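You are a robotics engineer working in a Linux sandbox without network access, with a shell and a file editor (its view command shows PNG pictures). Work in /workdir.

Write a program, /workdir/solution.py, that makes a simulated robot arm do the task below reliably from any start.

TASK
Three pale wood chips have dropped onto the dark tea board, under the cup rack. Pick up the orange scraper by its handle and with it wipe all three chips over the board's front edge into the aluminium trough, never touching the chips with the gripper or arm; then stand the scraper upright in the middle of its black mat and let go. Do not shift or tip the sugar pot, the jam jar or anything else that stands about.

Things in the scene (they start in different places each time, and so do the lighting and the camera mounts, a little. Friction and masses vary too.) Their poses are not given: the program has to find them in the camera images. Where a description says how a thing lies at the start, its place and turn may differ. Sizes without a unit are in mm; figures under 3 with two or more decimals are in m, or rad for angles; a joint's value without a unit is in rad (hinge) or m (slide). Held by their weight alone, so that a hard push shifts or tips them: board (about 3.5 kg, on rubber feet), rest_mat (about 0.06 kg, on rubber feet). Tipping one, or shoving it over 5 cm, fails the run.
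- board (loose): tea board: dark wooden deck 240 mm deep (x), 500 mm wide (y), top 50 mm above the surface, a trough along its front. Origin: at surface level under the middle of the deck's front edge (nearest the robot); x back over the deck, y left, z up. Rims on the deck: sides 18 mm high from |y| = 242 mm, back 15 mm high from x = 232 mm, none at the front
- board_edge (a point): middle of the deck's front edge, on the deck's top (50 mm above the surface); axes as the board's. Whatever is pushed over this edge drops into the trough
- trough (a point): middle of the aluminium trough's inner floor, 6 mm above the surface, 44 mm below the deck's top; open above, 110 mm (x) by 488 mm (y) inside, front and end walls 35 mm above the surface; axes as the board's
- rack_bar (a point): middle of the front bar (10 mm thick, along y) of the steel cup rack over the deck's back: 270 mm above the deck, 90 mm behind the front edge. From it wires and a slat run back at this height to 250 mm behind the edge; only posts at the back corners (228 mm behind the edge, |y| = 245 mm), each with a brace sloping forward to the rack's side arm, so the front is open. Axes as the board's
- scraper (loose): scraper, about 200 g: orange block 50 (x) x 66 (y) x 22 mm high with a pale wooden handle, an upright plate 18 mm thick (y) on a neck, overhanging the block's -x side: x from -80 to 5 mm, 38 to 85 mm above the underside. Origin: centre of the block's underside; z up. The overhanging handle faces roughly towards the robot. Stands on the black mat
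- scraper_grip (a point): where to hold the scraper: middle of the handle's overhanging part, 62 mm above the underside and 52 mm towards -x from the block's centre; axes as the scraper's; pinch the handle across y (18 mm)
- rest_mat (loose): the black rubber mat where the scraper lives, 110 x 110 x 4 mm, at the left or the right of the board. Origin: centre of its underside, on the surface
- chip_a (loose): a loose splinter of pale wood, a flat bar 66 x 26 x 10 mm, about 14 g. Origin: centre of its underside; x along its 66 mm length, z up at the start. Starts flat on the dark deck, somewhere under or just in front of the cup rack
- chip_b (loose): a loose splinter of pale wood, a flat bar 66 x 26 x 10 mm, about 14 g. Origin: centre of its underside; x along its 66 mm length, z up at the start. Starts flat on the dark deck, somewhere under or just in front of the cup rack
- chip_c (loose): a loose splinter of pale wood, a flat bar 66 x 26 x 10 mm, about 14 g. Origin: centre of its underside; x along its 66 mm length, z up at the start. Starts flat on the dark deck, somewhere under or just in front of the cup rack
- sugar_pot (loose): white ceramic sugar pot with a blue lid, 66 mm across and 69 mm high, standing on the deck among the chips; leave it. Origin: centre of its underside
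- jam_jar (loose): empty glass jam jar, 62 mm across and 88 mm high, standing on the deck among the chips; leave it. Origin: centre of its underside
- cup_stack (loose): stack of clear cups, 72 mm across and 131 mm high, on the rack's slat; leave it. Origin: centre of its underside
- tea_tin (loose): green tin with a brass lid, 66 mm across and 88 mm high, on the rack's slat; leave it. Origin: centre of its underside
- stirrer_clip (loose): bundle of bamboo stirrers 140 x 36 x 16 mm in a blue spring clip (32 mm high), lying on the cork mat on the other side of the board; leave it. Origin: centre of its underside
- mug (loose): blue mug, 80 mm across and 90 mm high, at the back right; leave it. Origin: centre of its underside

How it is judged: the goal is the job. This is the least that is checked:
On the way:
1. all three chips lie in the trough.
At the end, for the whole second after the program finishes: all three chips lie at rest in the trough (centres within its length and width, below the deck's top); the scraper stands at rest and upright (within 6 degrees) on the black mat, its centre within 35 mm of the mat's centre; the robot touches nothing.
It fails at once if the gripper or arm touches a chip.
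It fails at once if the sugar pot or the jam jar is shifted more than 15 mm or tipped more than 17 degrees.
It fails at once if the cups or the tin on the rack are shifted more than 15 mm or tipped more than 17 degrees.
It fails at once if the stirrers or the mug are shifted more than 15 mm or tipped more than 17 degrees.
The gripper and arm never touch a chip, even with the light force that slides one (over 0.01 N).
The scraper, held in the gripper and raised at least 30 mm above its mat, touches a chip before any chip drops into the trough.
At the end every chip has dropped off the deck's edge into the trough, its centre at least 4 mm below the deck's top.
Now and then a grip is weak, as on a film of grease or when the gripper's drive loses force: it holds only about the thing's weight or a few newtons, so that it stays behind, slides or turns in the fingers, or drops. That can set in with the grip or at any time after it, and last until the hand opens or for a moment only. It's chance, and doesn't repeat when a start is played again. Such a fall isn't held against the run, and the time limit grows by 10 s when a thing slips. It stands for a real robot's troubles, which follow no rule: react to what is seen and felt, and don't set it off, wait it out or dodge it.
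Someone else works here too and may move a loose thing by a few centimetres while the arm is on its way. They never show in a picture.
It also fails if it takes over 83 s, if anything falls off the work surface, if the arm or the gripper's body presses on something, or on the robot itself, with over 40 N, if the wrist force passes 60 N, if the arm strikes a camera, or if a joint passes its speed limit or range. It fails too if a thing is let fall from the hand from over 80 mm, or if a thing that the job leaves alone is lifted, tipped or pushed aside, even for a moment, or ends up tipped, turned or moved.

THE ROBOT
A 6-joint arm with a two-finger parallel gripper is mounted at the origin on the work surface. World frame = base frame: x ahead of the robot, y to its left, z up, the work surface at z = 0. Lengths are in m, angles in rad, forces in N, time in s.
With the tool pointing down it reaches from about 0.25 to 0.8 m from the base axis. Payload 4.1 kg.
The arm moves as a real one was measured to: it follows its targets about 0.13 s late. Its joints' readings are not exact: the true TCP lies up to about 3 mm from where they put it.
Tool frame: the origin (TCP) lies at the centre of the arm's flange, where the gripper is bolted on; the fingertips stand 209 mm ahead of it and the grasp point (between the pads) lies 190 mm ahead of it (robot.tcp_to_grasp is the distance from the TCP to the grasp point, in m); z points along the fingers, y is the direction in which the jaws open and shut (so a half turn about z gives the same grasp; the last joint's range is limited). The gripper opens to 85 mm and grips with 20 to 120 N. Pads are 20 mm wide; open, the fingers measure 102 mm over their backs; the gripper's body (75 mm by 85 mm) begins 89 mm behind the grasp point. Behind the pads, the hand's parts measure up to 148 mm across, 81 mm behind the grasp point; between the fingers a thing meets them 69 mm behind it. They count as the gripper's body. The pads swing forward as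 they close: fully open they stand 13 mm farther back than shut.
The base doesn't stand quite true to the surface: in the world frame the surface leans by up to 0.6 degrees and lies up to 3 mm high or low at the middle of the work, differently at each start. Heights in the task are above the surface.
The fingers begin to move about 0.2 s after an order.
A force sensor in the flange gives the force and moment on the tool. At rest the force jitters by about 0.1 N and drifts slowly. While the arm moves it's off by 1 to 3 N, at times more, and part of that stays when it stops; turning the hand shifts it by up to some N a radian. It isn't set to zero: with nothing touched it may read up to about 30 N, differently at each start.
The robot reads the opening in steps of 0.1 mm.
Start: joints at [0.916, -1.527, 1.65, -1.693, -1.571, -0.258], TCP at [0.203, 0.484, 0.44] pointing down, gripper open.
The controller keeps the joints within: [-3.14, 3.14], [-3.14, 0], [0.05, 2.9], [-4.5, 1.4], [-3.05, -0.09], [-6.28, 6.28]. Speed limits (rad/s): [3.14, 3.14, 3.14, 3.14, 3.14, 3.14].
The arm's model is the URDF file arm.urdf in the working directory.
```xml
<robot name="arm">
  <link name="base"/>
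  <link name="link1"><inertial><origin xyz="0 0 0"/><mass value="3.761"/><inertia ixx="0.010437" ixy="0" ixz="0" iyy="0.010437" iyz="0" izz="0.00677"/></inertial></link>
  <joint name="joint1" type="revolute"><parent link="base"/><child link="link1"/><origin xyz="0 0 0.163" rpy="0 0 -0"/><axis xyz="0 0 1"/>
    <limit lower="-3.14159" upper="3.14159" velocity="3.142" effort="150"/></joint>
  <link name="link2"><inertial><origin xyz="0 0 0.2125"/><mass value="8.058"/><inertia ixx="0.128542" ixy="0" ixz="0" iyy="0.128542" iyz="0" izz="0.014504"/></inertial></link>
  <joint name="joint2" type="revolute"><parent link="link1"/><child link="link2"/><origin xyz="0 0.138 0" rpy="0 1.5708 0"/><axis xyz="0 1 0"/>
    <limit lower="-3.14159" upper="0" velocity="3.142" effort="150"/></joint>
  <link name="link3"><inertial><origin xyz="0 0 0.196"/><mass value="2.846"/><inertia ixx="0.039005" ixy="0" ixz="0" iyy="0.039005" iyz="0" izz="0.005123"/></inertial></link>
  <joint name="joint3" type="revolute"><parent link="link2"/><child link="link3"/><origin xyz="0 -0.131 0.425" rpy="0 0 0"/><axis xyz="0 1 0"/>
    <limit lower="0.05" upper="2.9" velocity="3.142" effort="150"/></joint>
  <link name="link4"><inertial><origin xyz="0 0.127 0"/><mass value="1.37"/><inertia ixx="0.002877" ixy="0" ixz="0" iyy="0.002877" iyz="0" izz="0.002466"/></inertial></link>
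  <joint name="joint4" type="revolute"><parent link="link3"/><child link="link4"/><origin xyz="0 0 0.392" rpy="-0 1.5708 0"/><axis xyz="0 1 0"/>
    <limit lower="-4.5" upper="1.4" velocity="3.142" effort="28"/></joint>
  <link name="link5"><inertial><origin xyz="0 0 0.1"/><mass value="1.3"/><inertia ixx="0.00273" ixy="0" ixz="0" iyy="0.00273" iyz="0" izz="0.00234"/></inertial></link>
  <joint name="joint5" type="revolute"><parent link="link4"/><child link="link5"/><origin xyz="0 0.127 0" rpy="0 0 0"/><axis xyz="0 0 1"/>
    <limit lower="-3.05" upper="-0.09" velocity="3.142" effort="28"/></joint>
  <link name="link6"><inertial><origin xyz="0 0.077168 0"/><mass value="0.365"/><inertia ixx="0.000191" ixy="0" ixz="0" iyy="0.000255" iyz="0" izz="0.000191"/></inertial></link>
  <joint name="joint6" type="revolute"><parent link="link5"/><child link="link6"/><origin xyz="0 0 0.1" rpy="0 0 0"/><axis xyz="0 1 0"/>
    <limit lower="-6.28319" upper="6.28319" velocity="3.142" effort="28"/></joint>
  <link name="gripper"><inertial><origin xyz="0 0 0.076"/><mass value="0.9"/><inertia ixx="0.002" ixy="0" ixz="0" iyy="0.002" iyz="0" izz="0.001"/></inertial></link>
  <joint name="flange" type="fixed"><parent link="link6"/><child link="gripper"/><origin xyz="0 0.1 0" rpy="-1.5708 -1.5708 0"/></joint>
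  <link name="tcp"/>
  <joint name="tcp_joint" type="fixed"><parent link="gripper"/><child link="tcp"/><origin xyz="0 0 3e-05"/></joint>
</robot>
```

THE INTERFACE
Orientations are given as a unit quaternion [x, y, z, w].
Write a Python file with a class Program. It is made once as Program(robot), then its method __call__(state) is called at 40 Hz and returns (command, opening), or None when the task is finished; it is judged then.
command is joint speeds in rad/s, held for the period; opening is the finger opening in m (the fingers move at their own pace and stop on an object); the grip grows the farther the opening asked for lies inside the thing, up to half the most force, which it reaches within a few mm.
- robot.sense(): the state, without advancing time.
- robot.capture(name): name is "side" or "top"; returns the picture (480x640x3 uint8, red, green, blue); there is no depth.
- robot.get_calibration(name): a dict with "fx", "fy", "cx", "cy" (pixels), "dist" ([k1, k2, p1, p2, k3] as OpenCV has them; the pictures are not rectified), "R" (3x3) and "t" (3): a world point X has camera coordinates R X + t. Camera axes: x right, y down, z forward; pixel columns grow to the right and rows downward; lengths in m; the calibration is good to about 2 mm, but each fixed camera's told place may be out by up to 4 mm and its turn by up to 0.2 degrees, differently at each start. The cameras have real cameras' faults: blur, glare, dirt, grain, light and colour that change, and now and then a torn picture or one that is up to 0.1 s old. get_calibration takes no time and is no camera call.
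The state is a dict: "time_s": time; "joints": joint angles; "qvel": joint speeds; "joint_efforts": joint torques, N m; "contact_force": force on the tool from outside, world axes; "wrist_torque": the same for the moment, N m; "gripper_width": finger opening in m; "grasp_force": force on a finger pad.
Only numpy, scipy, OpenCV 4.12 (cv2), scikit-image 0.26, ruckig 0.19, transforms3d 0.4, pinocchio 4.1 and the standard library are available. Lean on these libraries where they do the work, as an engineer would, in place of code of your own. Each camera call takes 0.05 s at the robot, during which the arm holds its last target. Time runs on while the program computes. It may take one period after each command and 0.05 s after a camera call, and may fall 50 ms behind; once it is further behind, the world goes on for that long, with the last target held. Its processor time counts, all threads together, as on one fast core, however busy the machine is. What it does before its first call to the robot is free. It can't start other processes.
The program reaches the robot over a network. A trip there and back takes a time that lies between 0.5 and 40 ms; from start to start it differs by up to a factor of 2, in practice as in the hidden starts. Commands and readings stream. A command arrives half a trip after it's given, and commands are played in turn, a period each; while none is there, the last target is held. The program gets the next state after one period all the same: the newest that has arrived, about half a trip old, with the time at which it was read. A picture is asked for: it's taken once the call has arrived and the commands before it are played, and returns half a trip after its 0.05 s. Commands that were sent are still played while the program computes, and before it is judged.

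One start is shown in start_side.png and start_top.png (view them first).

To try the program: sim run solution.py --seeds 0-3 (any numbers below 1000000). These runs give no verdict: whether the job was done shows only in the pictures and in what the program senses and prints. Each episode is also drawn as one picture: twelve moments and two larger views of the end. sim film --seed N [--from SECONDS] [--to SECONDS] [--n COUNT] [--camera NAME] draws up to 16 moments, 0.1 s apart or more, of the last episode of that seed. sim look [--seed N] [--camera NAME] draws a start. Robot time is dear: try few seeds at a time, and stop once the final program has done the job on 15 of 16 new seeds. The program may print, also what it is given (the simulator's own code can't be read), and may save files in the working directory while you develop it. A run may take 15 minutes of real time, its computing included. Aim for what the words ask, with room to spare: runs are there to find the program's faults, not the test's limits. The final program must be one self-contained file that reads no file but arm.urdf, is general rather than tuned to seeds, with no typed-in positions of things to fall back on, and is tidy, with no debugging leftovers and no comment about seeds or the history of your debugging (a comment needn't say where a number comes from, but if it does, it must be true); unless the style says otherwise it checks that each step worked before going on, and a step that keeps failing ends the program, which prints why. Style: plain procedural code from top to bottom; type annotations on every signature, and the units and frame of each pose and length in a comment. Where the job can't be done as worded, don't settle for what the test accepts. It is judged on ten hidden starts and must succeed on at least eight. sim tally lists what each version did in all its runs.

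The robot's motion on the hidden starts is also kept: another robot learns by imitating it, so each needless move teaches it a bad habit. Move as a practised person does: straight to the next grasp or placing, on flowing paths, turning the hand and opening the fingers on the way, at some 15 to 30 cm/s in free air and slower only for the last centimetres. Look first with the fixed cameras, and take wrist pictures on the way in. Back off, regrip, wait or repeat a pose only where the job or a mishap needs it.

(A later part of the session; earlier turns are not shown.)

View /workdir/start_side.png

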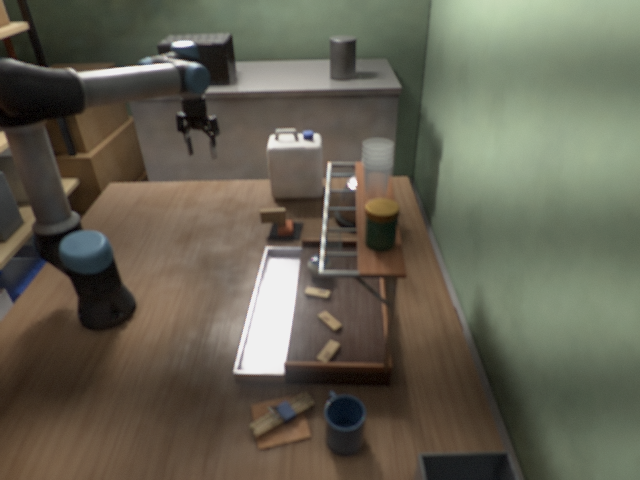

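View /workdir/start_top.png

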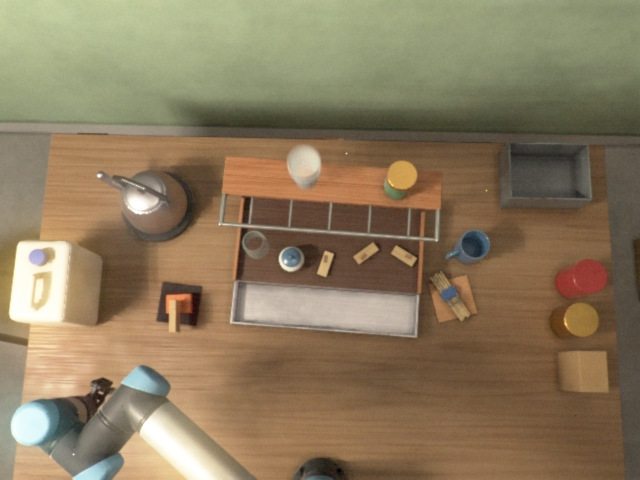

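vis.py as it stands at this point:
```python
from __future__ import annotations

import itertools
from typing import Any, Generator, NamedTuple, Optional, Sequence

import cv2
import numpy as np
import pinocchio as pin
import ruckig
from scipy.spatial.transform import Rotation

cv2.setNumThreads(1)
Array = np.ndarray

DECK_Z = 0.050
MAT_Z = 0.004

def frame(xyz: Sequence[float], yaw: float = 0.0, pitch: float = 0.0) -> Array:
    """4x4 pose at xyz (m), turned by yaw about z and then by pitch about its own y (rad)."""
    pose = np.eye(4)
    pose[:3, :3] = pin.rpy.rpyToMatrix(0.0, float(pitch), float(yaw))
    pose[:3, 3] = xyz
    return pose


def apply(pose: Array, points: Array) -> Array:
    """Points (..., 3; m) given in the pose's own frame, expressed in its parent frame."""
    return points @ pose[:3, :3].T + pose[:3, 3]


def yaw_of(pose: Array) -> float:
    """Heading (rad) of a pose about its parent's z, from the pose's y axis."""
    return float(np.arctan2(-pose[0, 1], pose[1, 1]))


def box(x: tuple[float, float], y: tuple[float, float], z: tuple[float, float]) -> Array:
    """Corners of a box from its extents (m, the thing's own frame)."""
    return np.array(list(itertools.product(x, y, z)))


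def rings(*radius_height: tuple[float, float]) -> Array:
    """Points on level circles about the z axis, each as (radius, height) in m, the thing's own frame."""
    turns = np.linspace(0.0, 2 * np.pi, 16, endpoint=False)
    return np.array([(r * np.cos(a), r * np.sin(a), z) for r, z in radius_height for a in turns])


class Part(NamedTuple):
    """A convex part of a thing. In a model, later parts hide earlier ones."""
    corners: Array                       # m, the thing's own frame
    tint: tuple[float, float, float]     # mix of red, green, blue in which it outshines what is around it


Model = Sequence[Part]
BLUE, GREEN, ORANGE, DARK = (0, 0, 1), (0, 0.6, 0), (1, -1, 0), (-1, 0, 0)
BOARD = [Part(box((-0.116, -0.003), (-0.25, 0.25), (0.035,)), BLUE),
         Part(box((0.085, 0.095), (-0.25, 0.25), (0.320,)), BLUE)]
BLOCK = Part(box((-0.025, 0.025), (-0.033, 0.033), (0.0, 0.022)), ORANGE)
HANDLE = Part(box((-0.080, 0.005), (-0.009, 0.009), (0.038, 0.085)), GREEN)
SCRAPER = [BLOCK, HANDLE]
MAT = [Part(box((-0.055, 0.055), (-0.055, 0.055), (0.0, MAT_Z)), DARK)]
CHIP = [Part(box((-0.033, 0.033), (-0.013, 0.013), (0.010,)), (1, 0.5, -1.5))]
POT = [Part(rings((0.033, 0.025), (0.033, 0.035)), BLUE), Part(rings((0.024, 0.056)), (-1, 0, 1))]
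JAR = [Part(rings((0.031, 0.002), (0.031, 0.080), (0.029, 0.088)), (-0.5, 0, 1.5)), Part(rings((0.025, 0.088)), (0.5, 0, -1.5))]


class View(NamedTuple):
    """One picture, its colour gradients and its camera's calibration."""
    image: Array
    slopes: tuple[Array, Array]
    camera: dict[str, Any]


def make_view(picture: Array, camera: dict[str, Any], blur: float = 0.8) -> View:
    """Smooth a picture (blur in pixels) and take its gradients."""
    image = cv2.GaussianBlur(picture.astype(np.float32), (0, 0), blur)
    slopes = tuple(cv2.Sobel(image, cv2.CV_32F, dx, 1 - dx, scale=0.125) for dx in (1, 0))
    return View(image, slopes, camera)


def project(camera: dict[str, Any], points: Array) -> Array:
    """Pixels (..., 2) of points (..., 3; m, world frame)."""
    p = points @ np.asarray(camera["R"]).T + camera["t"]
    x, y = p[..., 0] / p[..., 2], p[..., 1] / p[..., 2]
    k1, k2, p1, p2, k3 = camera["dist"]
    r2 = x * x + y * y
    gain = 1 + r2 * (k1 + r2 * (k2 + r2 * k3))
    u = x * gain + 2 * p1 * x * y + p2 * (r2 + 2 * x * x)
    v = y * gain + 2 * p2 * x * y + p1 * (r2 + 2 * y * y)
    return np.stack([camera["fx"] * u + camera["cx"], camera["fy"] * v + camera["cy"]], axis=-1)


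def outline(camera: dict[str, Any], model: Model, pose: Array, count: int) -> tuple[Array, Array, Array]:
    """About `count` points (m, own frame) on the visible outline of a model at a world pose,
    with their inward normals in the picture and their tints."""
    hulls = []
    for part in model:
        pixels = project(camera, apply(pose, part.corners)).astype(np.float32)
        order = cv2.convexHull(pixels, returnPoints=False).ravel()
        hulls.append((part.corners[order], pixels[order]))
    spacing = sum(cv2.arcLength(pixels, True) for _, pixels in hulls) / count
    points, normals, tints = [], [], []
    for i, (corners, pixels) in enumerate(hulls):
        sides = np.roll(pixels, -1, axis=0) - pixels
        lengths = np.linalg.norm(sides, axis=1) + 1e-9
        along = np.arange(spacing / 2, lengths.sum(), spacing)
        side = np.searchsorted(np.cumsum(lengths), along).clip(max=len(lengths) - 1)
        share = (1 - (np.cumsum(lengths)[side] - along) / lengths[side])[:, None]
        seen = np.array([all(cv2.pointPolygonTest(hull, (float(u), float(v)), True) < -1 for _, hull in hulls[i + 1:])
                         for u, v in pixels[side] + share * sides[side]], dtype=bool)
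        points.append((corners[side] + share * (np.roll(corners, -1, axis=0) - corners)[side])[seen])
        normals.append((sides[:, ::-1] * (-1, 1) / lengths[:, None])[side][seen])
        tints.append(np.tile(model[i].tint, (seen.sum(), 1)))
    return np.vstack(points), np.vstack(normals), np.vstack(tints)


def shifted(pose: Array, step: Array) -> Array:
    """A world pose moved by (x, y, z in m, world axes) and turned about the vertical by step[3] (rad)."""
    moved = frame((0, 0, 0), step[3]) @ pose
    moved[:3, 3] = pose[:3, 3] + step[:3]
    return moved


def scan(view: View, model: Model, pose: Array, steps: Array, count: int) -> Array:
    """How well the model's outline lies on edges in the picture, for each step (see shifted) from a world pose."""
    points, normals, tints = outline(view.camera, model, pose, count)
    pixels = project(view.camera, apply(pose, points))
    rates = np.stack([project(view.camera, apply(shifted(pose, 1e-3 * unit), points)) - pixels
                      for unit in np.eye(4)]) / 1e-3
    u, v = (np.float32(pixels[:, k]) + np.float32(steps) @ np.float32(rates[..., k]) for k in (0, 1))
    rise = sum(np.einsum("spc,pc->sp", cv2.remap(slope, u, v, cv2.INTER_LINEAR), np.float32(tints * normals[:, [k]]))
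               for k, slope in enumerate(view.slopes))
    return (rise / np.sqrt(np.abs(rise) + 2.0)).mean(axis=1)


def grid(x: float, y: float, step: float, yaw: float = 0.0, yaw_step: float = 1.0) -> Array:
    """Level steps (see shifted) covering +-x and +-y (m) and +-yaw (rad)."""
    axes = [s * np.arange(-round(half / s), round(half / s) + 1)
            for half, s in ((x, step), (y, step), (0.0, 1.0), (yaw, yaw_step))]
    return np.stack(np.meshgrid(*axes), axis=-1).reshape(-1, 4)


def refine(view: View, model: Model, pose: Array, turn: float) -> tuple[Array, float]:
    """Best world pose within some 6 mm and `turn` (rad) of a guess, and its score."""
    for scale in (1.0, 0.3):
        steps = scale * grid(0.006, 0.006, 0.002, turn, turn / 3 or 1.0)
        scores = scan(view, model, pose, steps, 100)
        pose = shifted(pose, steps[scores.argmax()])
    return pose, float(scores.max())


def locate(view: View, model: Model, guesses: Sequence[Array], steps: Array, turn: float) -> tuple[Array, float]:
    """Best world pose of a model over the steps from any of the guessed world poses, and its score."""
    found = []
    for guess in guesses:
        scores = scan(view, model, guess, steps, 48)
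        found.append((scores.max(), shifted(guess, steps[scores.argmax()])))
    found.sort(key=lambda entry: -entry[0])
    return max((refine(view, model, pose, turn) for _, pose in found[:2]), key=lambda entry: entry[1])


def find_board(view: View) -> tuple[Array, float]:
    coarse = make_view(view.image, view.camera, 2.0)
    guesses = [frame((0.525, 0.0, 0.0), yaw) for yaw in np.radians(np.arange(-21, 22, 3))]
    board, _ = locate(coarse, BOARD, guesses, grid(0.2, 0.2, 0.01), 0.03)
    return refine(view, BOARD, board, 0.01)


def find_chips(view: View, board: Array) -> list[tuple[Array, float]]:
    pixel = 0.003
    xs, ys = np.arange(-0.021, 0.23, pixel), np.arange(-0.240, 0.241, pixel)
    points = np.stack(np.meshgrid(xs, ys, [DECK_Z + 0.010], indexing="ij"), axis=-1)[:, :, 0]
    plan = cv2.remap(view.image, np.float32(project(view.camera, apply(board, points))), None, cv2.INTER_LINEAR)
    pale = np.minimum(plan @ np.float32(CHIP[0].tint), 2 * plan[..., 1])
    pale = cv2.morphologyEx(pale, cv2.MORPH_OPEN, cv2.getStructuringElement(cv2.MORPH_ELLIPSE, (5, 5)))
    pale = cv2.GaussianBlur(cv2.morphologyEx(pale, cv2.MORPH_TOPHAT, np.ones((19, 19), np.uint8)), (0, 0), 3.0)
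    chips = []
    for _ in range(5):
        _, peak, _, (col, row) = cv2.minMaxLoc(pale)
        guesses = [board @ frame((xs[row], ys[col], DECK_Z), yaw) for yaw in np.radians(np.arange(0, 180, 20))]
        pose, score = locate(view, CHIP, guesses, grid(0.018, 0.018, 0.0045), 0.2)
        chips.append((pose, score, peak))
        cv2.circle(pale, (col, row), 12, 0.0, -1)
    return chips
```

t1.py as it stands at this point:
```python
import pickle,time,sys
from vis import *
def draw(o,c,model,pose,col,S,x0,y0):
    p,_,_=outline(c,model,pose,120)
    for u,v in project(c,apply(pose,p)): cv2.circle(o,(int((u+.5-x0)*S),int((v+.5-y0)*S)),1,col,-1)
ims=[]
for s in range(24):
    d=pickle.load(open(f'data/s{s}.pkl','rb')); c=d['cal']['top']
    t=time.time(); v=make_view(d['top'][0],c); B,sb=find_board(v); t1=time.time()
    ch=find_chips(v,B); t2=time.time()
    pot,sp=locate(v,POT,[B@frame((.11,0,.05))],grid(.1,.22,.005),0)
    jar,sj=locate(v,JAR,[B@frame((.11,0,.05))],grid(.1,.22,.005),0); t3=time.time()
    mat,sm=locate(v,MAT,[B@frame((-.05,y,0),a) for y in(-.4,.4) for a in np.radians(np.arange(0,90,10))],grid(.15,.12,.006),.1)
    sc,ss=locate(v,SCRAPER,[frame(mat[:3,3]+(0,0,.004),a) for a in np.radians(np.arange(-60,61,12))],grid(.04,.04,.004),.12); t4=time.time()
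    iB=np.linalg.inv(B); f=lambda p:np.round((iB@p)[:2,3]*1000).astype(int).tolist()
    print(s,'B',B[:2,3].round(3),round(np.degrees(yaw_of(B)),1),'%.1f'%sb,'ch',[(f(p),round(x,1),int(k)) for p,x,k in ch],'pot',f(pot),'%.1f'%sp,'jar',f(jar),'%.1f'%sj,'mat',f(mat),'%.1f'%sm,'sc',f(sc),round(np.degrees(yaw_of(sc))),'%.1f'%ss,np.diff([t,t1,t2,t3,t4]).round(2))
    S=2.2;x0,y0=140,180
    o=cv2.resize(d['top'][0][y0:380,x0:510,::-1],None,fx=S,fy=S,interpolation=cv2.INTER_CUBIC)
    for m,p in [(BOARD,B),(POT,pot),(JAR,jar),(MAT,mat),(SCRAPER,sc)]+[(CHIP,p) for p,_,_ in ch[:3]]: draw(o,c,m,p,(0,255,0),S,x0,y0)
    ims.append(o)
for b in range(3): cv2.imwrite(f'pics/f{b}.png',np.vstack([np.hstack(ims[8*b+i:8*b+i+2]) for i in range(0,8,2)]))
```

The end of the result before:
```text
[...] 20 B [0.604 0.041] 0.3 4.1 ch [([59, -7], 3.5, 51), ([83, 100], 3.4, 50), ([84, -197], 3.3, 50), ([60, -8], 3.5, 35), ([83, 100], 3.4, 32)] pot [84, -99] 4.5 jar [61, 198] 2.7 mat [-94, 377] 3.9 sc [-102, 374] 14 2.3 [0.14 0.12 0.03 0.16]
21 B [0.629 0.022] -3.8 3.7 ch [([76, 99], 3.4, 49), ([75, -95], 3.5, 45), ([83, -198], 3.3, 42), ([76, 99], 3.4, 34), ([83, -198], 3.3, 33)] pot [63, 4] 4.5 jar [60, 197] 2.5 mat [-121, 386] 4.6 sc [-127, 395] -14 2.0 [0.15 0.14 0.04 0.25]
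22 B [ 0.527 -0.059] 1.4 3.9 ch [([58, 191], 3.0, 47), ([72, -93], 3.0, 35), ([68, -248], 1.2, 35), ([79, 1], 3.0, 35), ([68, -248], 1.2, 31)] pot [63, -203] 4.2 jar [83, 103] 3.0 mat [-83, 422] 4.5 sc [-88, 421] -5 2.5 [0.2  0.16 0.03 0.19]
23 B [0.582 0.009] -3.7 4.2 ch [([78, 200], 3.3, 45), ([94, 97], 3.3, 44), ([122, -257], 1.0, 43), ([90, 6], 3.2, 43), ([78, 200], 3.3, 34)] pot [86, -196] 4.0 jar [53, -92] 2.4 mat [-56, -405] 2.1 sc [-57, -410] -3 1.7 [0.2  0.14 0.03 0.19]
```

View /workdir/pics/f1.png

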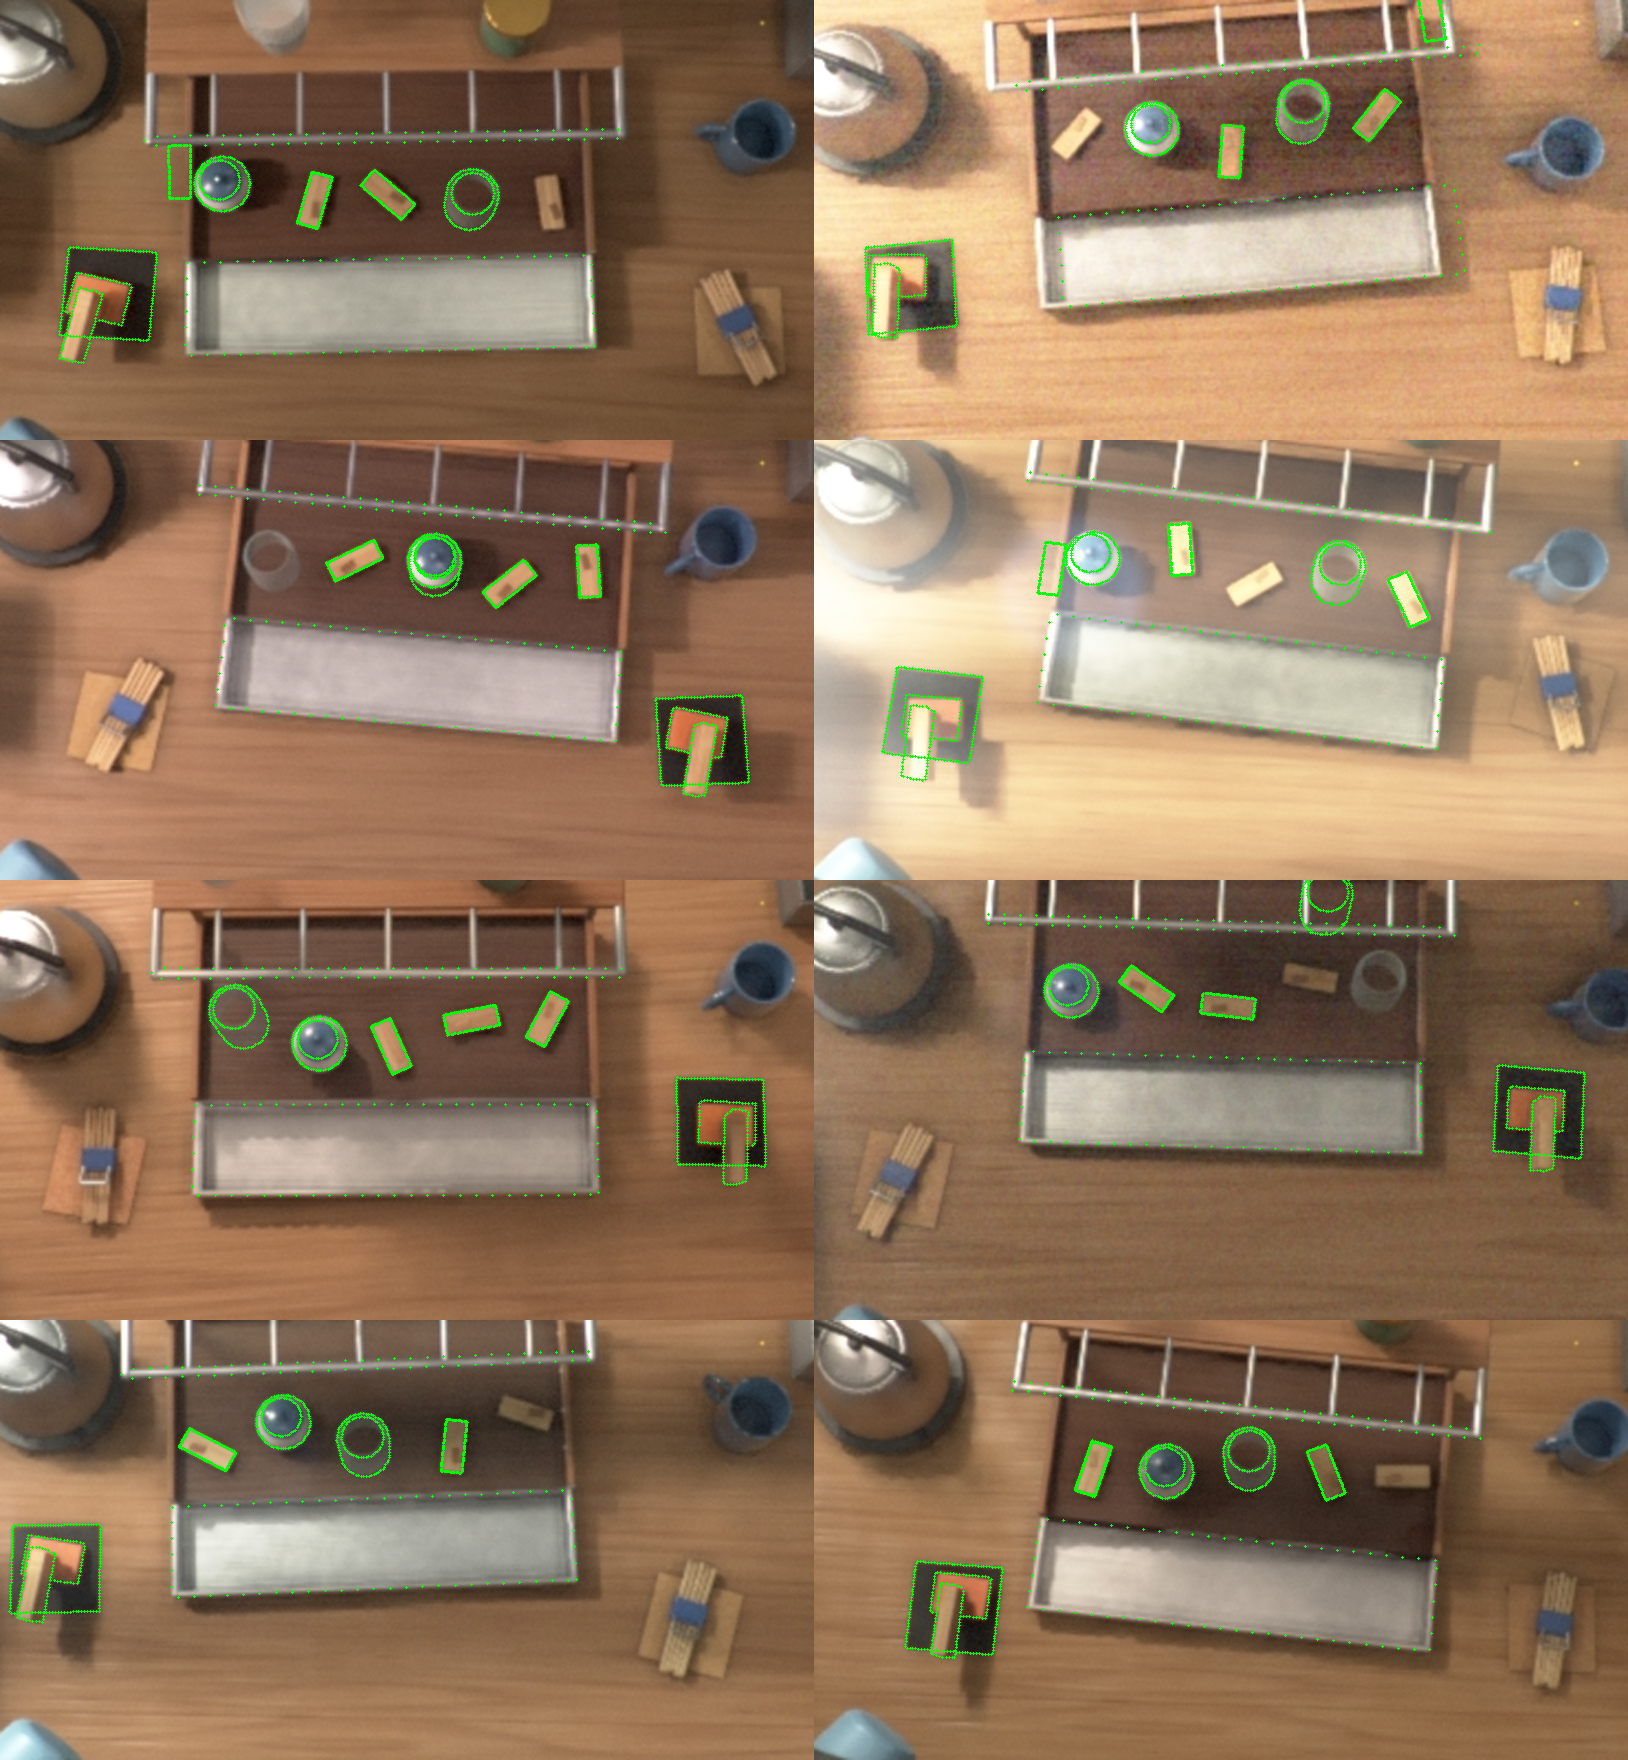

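```bash
cd /workdir; python3 - <<'E'
s=open('vis.py').read()
s=s.replace('''         Part(box((0.085, 0.095), (-0.25, 0.25), (0.320,)), BLUE)]''','''         Part(box((0.085, 0.095), (-0.25, 0.25), (0.320,)), BLUE),
         *(Part(box((0.100, 0.160), (y - 0.004, y + 0.004), (0.320,)), BLUE)
           for y in (-0.245, -0.18, -0.09, 0.0, 0.09, 0.18, 0.245))]''')
s=s.replace('''        seen = np.array([all(cv2.pointPolygonTest(hull, (float(u), float(v)), True) < -1 for _, hull in hulls[i + 1:])
                         for u, v in pixels[side] + share * sides[side]], dtype=bool)
''','''        seen = np.ones(len(side), dtype=bool)
        for _, hull in hulls[i + 1:]:
            seen &= [cv2.pointPolygonTest(hull, spot, True) < -1 for spot in (pixels[side] + share * sides[side]).tolist()]
''')
s=s.replace("return (rise / np.sqrt(np.abs(rise) + 2.0)).mean(axis=1)","return (rise / (np.abs(rise) + 6.0)).mean(axis=1)")
s=s.replace("scores = scan(view, model, pose, steps, 100)","scores = scan(view, model, pose, steps, 50 * len(model))")
s=s.replace("scan(view, model, guess, steps, 48)","scan(view, model, guess, steps, 16 + 16 * len(model))")
s=s[:s.index('def find_board')]+'''def find_board(view: View) -> tuple[Array, float]:
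    coarse = make_view(view.image, view.camera, 1.5)
    guesses = [frame((0.525, 0.0, 0.0), yaw) for yaw in np.radians(np.arange(-15, 16, 2.5))]
    board, _ = locate(coarse, BOARD, guesses, grid(0.2, 0.18, 0.01), 0.03)
    return refine(view, BOARD, board, 0.01)


def find_chips(view: View, board: Array) -> list[tuple[Array, float]]:
    pixel = 0.003
    xs, ys = np.arange(-0.021, 0.23, pixel), np.arange(-0.234, 0.235, pixel)
    points = np.stack(np.meshgrid(xs, ys, [DECK_Z + 0.010], indexing="ij"), axis=-1)[:, :, 0]
    plan = cv2.remap(view.image, np.float32(project(view.camera, apply(board, points))), None, cv2.INTER_LINEAR)
    pale = plan @ np.float32(CHIP[0].tint)
    pale = cv2.morphologyEx(pale, cv2.MORPH_OPEN, cv2.getStructuringElement(cv2.MORPH_ELLIPSE, (5, 5)), borderValue=0)
    pale = cv2.morphologyEx(pale, cv2.MORPH_TOPHAT, np.ones((17, 17), np.uint8))
    chips = []
    for _ in range(5):
        _, peak, _, (col, row) = cv2.minMaxLoc(cv2.GaussianBlur(pale, (0, 0), 3.0))
        near = np.hypot(*np.ogrid[-row:len(xs) - row, -col:len(ys) - col]) < 14
        m = cv2.moments(np.uint8(near & (pale > 0.6 * peak)))
        yaw = 0.5 * np.arctan2(2 * m["mu11"], m["mu02"] - m["mu20"])
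        centre = (xs[0] + pixel * m["m01"] / m["m00"], ys[0] + pixel * m["m10"] / m["m00"], DECK_Z)
        pose, score = refine(view, CHIP, board @ frame(centre, yaw), 0.25)
        chips.append((pose, score, peak))
        local = apply(np.linalg.inv(pose) @ board, points)
        pale[(np.abs(local[..., 0]) < 0.039) & (np.abs(local[..., 1]) < 0.019)] = 0
    return chips

def find_round(view, board, model, taken):
    best=[]
    for y in (-0.16,0,0.16):
        guess=board@frame((.11,y,.05)); steps=grid(.09,.08,.004)
        steps[:,:3]=steps[:,:3]@board[:3,:3].T
        for t in taken: steps=steps[np.linalg.norm(steps[:,:2]+guess[:2,3]-t[:2,3],axis=1)>0.04]
        best.append(locate(view,model,[guess],steps,0))
    return sorted(best,key=lambda e:-e[1])
'''
open('vis.py','w').write(s)
t=open('t1.py').read()
t=t.replace("pot,sp=locate(v,POT,[B@frame((.11,0,.05))],grid(.1,.22,.005),0)","tk=[p for p,_,_ in ch[:3]]; r=find_round(v,B,POT,tk); pot,sp=r[0]")
t=t.replace("jar,sj=locate(v,JAR,[B@frame((.11,0,.05))],grid(.1,.22,.005),0)","r=find_round(v,B,JAR,tk+[pot]); jar,sj=r[0]")
t=t.replace("%.1f","%.2f").replace("round(x,1)","round(x,2)").replace("'%.2f'%sj","'%.2f/%.2f'%(sj,r[1][1])").replace("[(f(p),round(x,2),int(k)) for p,x,k in ch]","' '.join('%d,%d:%.2f:%d'%(*f(p),x,k) for p,x,k in ch)")
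open('t1.py','w').write(t)
E
python3 t1.py
```

```text
0 B [ 0.526 -0.005] -4.7 0.71 ch 94,205:0.71:57 72,-89:0.69:47 83,4:0.64:46 73,-234:0.04:38 11,-196:0.23:20 pot [60, -193] 0.77 jar [85, 98] 0.46/0.26 mat [-68, -367] 0.70 sc [-83, -362] 18 0.65 [0.55 0.05 0.09 0.23]
1 B [0.507 0.057] 4.0 0.71 ch 64,-195:0.74:61 95,1:0.73:59 84,-96:0.73:58 142,105:0.26:20 184,-220:0.07:13 pot [87, 100] 0.77 jar [74, 193] 0.47/0.31 mat [-124, -423] 0.73 sc [-114, -428] -15 0.70 [0.55 0.03 0.06 0.13]
2 B [ 0.574 -0.06 ] -3.9 0.69 ch 60,-4:0.70:55 82,202:0.72:54 97,-98:0.69:47 91,-234:0.12:32 121,103:0.20:14 pot [79, -190] 0.74 jar [91, 100] 0.51/0.28 mat [-81, -377] 0.64 sc [-77, -377] 14 0.66 [0.39 0.03 0.06 0.14]
3 B [0.576 0.01 ] 0.7 0.73 ch 89,199:0.72:53 83,-100:0.67:46 100,-199:0.68:44 141,-16:0.41:30 125,51:0.31:25 pot [89, -3] 0.75 jar [95, 92] 0.53/0.26 mat [-57, -379] 0.73 sc [-52, -374] -13 0.70 [0.4  0.03 0.06 0.15]
4 B [0.559 0.039] -4.1 0.70 ch 63,-1:0.67:41 96,-195:0.66:40 75,-100:0.65:39 87,234:0.09:31 135,163:0.29:24 pot [83, 193] 0.71 jar [77, 91] 0.50/0.25 mat [-50, -395] 0.67 sc [-41, -382] 15 0.66 [0.46 0.04 0.06 0.14]
5 B [ 0.573 -0.011] -2.7 0.73 ch 81,220:0.13:63 72,94:0.66:42 209,-234:0.31:32 67,-189:0.59:29 54,3:0.60:28 pot [67, 190] 0.78 jar [91, -101] 0.59/0.31 mat [-168, 356] 0.73 sc [-152, 366] -9 0.57 [0.46 0.04 0.07 0.17]
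6 B [0.572 0.031] -0.8 0.68 ch 66,202:0.73:55 77,-106:0.67:45 59,-202:0.66:44 94,-5:0.20:18 31,-7:0.22:15 pot [95, 97] 0.77 jar [71, 1] 0.61/0.28 mat [-55, 399] 0.62 sc [-42, 410] -20 0.53 [0.47 0.03 0.06 0.13]
7 B [ 0.59  -0.016] -2.6 0.71 ch 64,102:0.71:51 63,-194:0.69:47 79,-98:0.70:46 39,218:0.10:34 11,177:0.29:21 pot [56, 201] 0.76 jar [75, 0] 0.54/0.26 mat [-49, -419] 0.70 sc [-51, -418] 24 0.66 [0.42 0.03 0.06 0.15]
8 B [0.508 0.019] 2.6 0.76 ch 68,91:0.68:44 74,1:0.67:43 61,-199:0.66:40 84,236:0.02:30 124,-112:0.26:19 pot [87, 201] 0.74 jar [59, -99] 0.59/0.28 mat [-36, 352] 0.69 sc [-44, 362] -15 0.51 [0.43 0.03 0.06 0.14]
9 B [0.59  0.003] 2.3 0.74 ch 58,-4:0.73:66 91,-190:0.68:57 97,188:0.70:57 201,-210:0.05:29 199,-69:0.37:27 pot [91, 92] 0.80 jar [93, -95] 0.64/0.35 mat [-69, 415] 0.72 sc [-57, 429] 0 0.44 [0.42 0.03 0.06 0.13]
10 B [ 0.566 -0.018] -3.6 0.74 ch 68,-102:0.74:63 92,-199:0.73:60 80,94:0.74:60 133,-4:0.39:22 134,192:0.29:22 pot [85, -6] 0.77 jar [62, 193] 0.57/0.28 mat [-101, -363] 0.73 sc [-94, -353] -11 0.70 [0.41 0.03 0.06 0.14]
11 B [ 0.584 -0.002] -4.4 0.68 ch 63,-197:0.55:47 64,225:0.08:46 95,96:0.56:32 62,-2:0.60:32 11,187:0.39:21 pot [78, 193] 0.31 jar [80, -103] 0.56/0.27 mat [-144, 384] 0.73 sc [-149, 382] -1 0.49 [0.39 0.03 0.06 0.14]
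12 B [0.555 0.03 ] -3.3 0.67 ch 66,3:0.70:50 99,-97:0.70:47 100,-191:0.70:47 99,202:0.26:15 199,179:0.21:13 pot [65, 91] 0.75 jar [96, 187] 0.43/0.28 mat [-21, -413] 0.78 sc [-24, -419] -8 0.49 [0.45 0.03 0.08 0.19]
13 B [0.606 0.018] -2.3 0.68 ch 77,98:0.67:47 58,-5:0.65:40 76,217:0.22:32 97,-107:0.62:32 7,157:0.34:21 pot [70, 183] 0.53 jar [85, -188] 0.50/0.31 mat [-55, -404] 0.69 sc [-54, -397] -5 0.62 [0.59 0.03 0.1  0.2 ]
14 B [0.588 0.055] 3.6 0.68 ch 60,200:0.70:52 53,-105:0.61:36 91,-198:0.55:23 11,45:0.26:20 202,-221:0.11:18 pot [87, 103] 0.70 jar [51, 5] 0.56/0.33 mat [-72, 401] 0.71 sc [-63, 401] -6 0.49 [0.47 0.03 0.06 0.14]
15 B [0.542 0.01 ] -4.3 0.75 ch 63,190:0.68:42 89,-99:0.58:30 95,-194:0.60:25 135,83:0.23:16 203,-218:0.02:13 pot [65, 97] 0.70 jar [88, -3] 0.56/0.28 mat [-123, 350] 0.74 sc [-106, 344] -2 0.52 [0.4  0.03 0.06 0.14]
16 B [0.562 0.007] -1.4 0.74 ch 91,90:0.68:42 73,-97:0.64:37 68,-198:0.64:37 12,194:0.31:25 92,226:0.00:23 pot [95, 201] 0.76 jar [79, -9] 0.54/0.30 mat [-136, -382] 0.71 sc [-130, -370] 10 0.67 [0.4  0.03 0.06 0.14]
17 B [ 0.558 -0.002] -1.3 0.66 ch 66,102:0.68:45 94,-1:0.68:43 91,-98:0.67:43 100,230:0.12:41 136,-216:0.42:30 pot [68, 199] 0.78 jar [72, -191] 0.55/0.26 mat [-146, 408] 0.77 sc [-131, 416] 4 0.55 [0.39 0.03 0.06 0.14]
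18 B [0.568 0.008] -4.2 0.71 ch 62,191:0.68:55 82,-2:0.69:44 87,-192:0.66:40 15,-91:0.31:30 208,-218:0.20:26 pot [64, -101] 0.78 jar [94, 94] 0.59/0.35 mat [-69, 369] 0.74 sc [-53, 385] 12 0.50 [0.4  0.03 0.06 0.13]
19 B [0.574 0.088] -4.0 0.73 ch 93,99:0.67:44 60,-192:0.65:41 81,-98:0.65:39 138,-12:0.29:14 126,197:0.17:13 pot [85, 1] 0.73 jar [92, 200] 0.44/0.29 mat [-136, 354] 0.69 sc [-127, 362] -2 0.44 [0.4  0.03 0.07 0.13]
20 B [0.604 0.043] 0.5 0.75 ch 84,99:0.69:51 60,-9:0.70:50 83,-198:0.67:50 138,-105:0.23:21 17,187:0.32:19 pot [83, -101] 0.76 jar [61, 197] 0.56/0.27 mat [-92, 376] 0.72 sc [-100, 373] 16 0.50 [0.44 0.04 0.06 0.14]
21 B [0.629 0.023] -3.8 0.69 ch 76,98:0.69:49 75,-95:0.69:45 83,-198:0.68:42 12,193:0.32:19 11,-21:0.26:19 pot [63, 3] 0.77 jar [59, 196] 0.54/0.25 mat [-121, 385] 0.74 sc [-126, 394] -14 0.41 [0.48 0.04 0.07 0.17]
22 B [ 0.528 -0.059] 1.4 0.67 ch 58,191:0.64:45 71,-94:0.64:35 78,0:0.64:34 91,-235:0.02:20 136,93:0.27:16 pot [62, -204] 0.75 jar [81, 103] 0.59/0.25 mat [-85, 422] 0.75 sc [-90, 420] -3 0.54 [0.49 0.04 0.07 0.25]
23 B [0.582 0.011] -3.6 0.72 ch 78,199:0.68:44 94,96:0.67:44 90,4:0.67:43 120,-228:0.08:20 12,-96:0.28:16 pot [85, -198] 0.73 jar [53, -93] 0.52/0.24 mat [-57, -406] 0.48 sc [-58, -411] -3 0.41 [0.56 0.04 0.09 0.2 ]
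```

```bash
cd /workdir; cat > t2.py <<'E'
import pickle,time,sys
from vis import *
import vis
def draw(o,c,model,pose,col,S,x0,y0):
    p,_,_=outline(c,model,pose,80)
    for u,v in project(c,apply(pose,p)): cv2.circle(o,(int((u+.5-x0)*S),int((v+.5-y0)*S)),1,col,-1)
ims=[]
SCR=[BLOCK,Part(box((-0.080, 0.005), (-0.009, 0.009), (0.038, 0.085)), (0,0,0)),Part(box((-0.080, 0.005), (-0.009, 0.009), (0.085,)), (0,.7,.3))]
for s in range(24):
    d=pickle.load(open(f'data/s{s}.pkl','rb')); c=d['cal']['top']
    v=make_view(d['top'][0],c); B,sb=find_board(v)
    mat,sm=locate(v,MAT,[B@frame((-.05,y,0),a) for y in(-.4,.4) for a in np.radians(np.arange(0,90,10))],grid(.15,.12,.006),.1)
    S=5; u,w=project(c,mat[:3,3]).astype(int); x0,y0=u-27,w-25
    o=cv2.resize(d['top'][0][y0:y0+65,x0:x0+54,::-1],None,fx=S,fy=S,interpolation=cv2.INTER_CUBIC)
    r=[]
    for M in (SCRAPER,SCR):
      for k in range(3):
        v=make_view(d['top'][k],c)
        sc,ss=locate(v,M,[frame(mat[:3,3]+(0,0,.004),a) for a in np.radians(np.arange(-60,61,12))],grid(.04,.04,.004),.12)
        r.append('%.1f,%.1f,%.1f:%.2f'%(*(sc[:2,3]*1000),np.degrees(yaw_of(sc)),ss))
    print(s,*r)
    draw(o,c,SCR,sc,(0,255,0),S,x0,y0); ims.append(o)
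cv2.imwrite('pics/f.png',np.vstack([np.hstack(ims[i:i+6]) for i in range(0,24,6)]))
E
python3 t2.py
```

View /workdir/pics/f.png

```text
0 414.7,-359.4,18.0:0.65 414.7,-359.4,18.0:0.65 414.7,-360.0,17.3:0.65 414.1,-358.0,15.9:0.49 414.1,-358.0,15.9:0.49 414.1,-358.0,15.9:0.49
1 423.4,-377.3,-15.1:0.70 423.4,-377.3,-15.1:0.70 423.4,-377.9,-15.7:0.70 423.4,-377.1,-15.0:0.56 422.8,-377.1,-15.0:0.56 423.4,-377.1,-15.0:0.56
2 471.6,-431.1,13.6:0.66 471.0,-431.1,13.6:0.66 471.6,-431.7,12.9:0.66 471.0,-429.9,12.0:0.44 471.0,-429.9,13.4:0.44 471.0,-429.9,13.4:0.43
3 528.4,-364.6,-12.7:0.70 528.4,-364.6,-12.7:0.70 528.4,-364.6,-12.7:0.70 527.2,-362.2,-15.1:0.54 527.2,-362.2,-15.1:0.54 527.2,-362.2,-15.1:0.54
4 490.2,-339.3,15.0:0.66 490.2,-339.3,15.0:0.66 490.2,-339.3,15.0:0.67 489.6,-337.9,12.0:0.51 489.6,-337.9,12.0:0.51 489.6,-338.5,11.3:0.51
5 438.7,361.1,-9.0:0.57 438.7,361.1,-9.0:0.57 438.7,361.1,-9.0:0.57 438.1,360.5,-9.7:0.60 438.1,360.5,-9.7:0.60 438.1,360.5,-9.7:0.60
6 536.0,441.5,-20.3:0.53 536.6,441.7,-20.3:0.55 536.2,441.5,-20.9:0.53 536.8,441.5,-19.6:0.58 537.4,441.5,-19.6:0.58 537.4,441.5,-19.6:0.58
7 519.9,-431.2,24.0:0.66 519.9,-431.2,24.0:0.66 519.9,-431.8,23.3:0.66 519.9,-430.6,23.3:0.53 519.3,-430.6,23.3:0.53 519.9,-430.6,23.3:0.52
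8 447.4,377.8,-15.1:0.51 447.4,377.8,-15.1:0.49 447.4,377.8,-15.1:0.49 447.4,377.2,-11.3:0.57 447.4,377.2,-11.3:0.56 447.4,377.2,-11.3:0.56
9 515.6,428.8,-0.0:0.44 516.8,428.8,-0.0:0.45 515.6,428.8,-0.7:0.44 514.2,427.4,-1.6:0.51 514.2,428.2,-0.7:0.51 514.2,427.4,-1.6:0.51
10 450.6,-364.8,-10.6:0.70 450.6,-364.8,-10.6:0.70 450.6,-364.8,-10.6:0.70 450.0,-364.0,-14.3:0.55 450.0,-364.0,-14.3:0.55 450.0,-364.0,-14.3:0.55
11 464.2,389.8,-0.7:0.49 466.2,387.8,-2.3:0.43 465.6,389.2,-0.7:0.47 462.4,385.8,3.7:0.53 464.4,386.4,3.7:0.47 463.0,386.4,4.4:0.52
12 507.2,-387.3,-8.1:0.49 507.2,-387.3,-8.3:0.49 507.2,-387.3,-8.1:0.49 506.4,-387.3,-8.9:0.44 506.4,-387.3,-8.9:0.45 506.4,-387.3,-8.9:0.44
13 535.8,-376.2,-5.1:0.62 536.0,-376.2,-5.1:0.61 536.0,-375.6,-4.6:0.61 535.2,-375.0,-3.9:0.49 535.2,-375.6,-5.3:0.49 535.2,-375.0,-3.9:0.49
14 499.8,451.5,-6.2:0.49 499.6,451.5,-6.0:0.48 499.8,451.5,-6.2:0.50 499.0,450.9,-6.9:0.57 498.4,450.3,-7.6:0.57 499.0,450.9,-6.9:0.58
15 462.2,360.6,-2.3:0.52 462.2,360.6,-3.0:0.51 462.2,360.6,-3.0:0.51 460.2,356.8,-5.3:0.57 460.2,356.8,-5.3:0.57 460.2,356.8,-5.3:0.57
16 423.8,-360.0,10.4:0.67 423.8,-360.0,10.4:0.67 423.8,-360.6,9.7:0.67 423.8,-359.4,10.4:0.55 423.8,-359.4,10.4:0.56 423.8,-360.0,9.7:0.55
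17 437.3,417.0,3.7:0.55 436.7,417.6,3.7:0.54 436.7,417.6,3.7:0.55 436.7,417.0,4.6:0.60 436.7,417.0,4.6:0.60 436.7,417.0,4.6:0.60
18 542.5,395.6,12.0:0.50 542.5,396.2,12.0:0.50 542.5,395.6,12.0:0.50 539.9,394.2,12.7:0.52 539.9,394.2,12.7:0.52 539.9,394.2,12.7:0.52
19 472.6,457.7,-1.6:0.44 472.6,457.7,-1.6:0.45 472.6,457.7,-1.6:0.45 469.4,456.3,-3.1:0.53 469.4,456.3,-3.1:0.53 470.0,456.3,-3.1:0.54
20 500.0,414.7,16.4:0.50 499.4,414.7,17.3:0.57 500.0,414.7,17.3:0.56 498.0,408.1,17.8:0.53 498.0,408.1,17.8:0.57 498.0,408.1,17.8:0.57
21 529.5,424.4,-14.3:0.41 528.9,424.4,-14.3:0.41 528.9,424.4,-14.3:0.41 528.3,424.2,-15.7:0.54 528.3,424.2,-15.7:0.54 528.3,424.2,-15.7:0.54
22 428.2,358.7,-3.0:0.54 428.2,358.7,-3.0:0.52 427.6,358.7,-2.3:0.54 428.8,355.3,1.4:0.56 428.8,355.5,1.6:0.55 428.8,355.3,1.4:0.56
23 499.2,-395.7,-3.1:0.41 499.2,-395.7,-3.1:0.40 499.0,-395.7,-3.1:0.40 498.4,-394.9,-3.1:0.32 498.4,-394.9,-3.1:0.32 498.4,-394.9,-3.1:0.32
```

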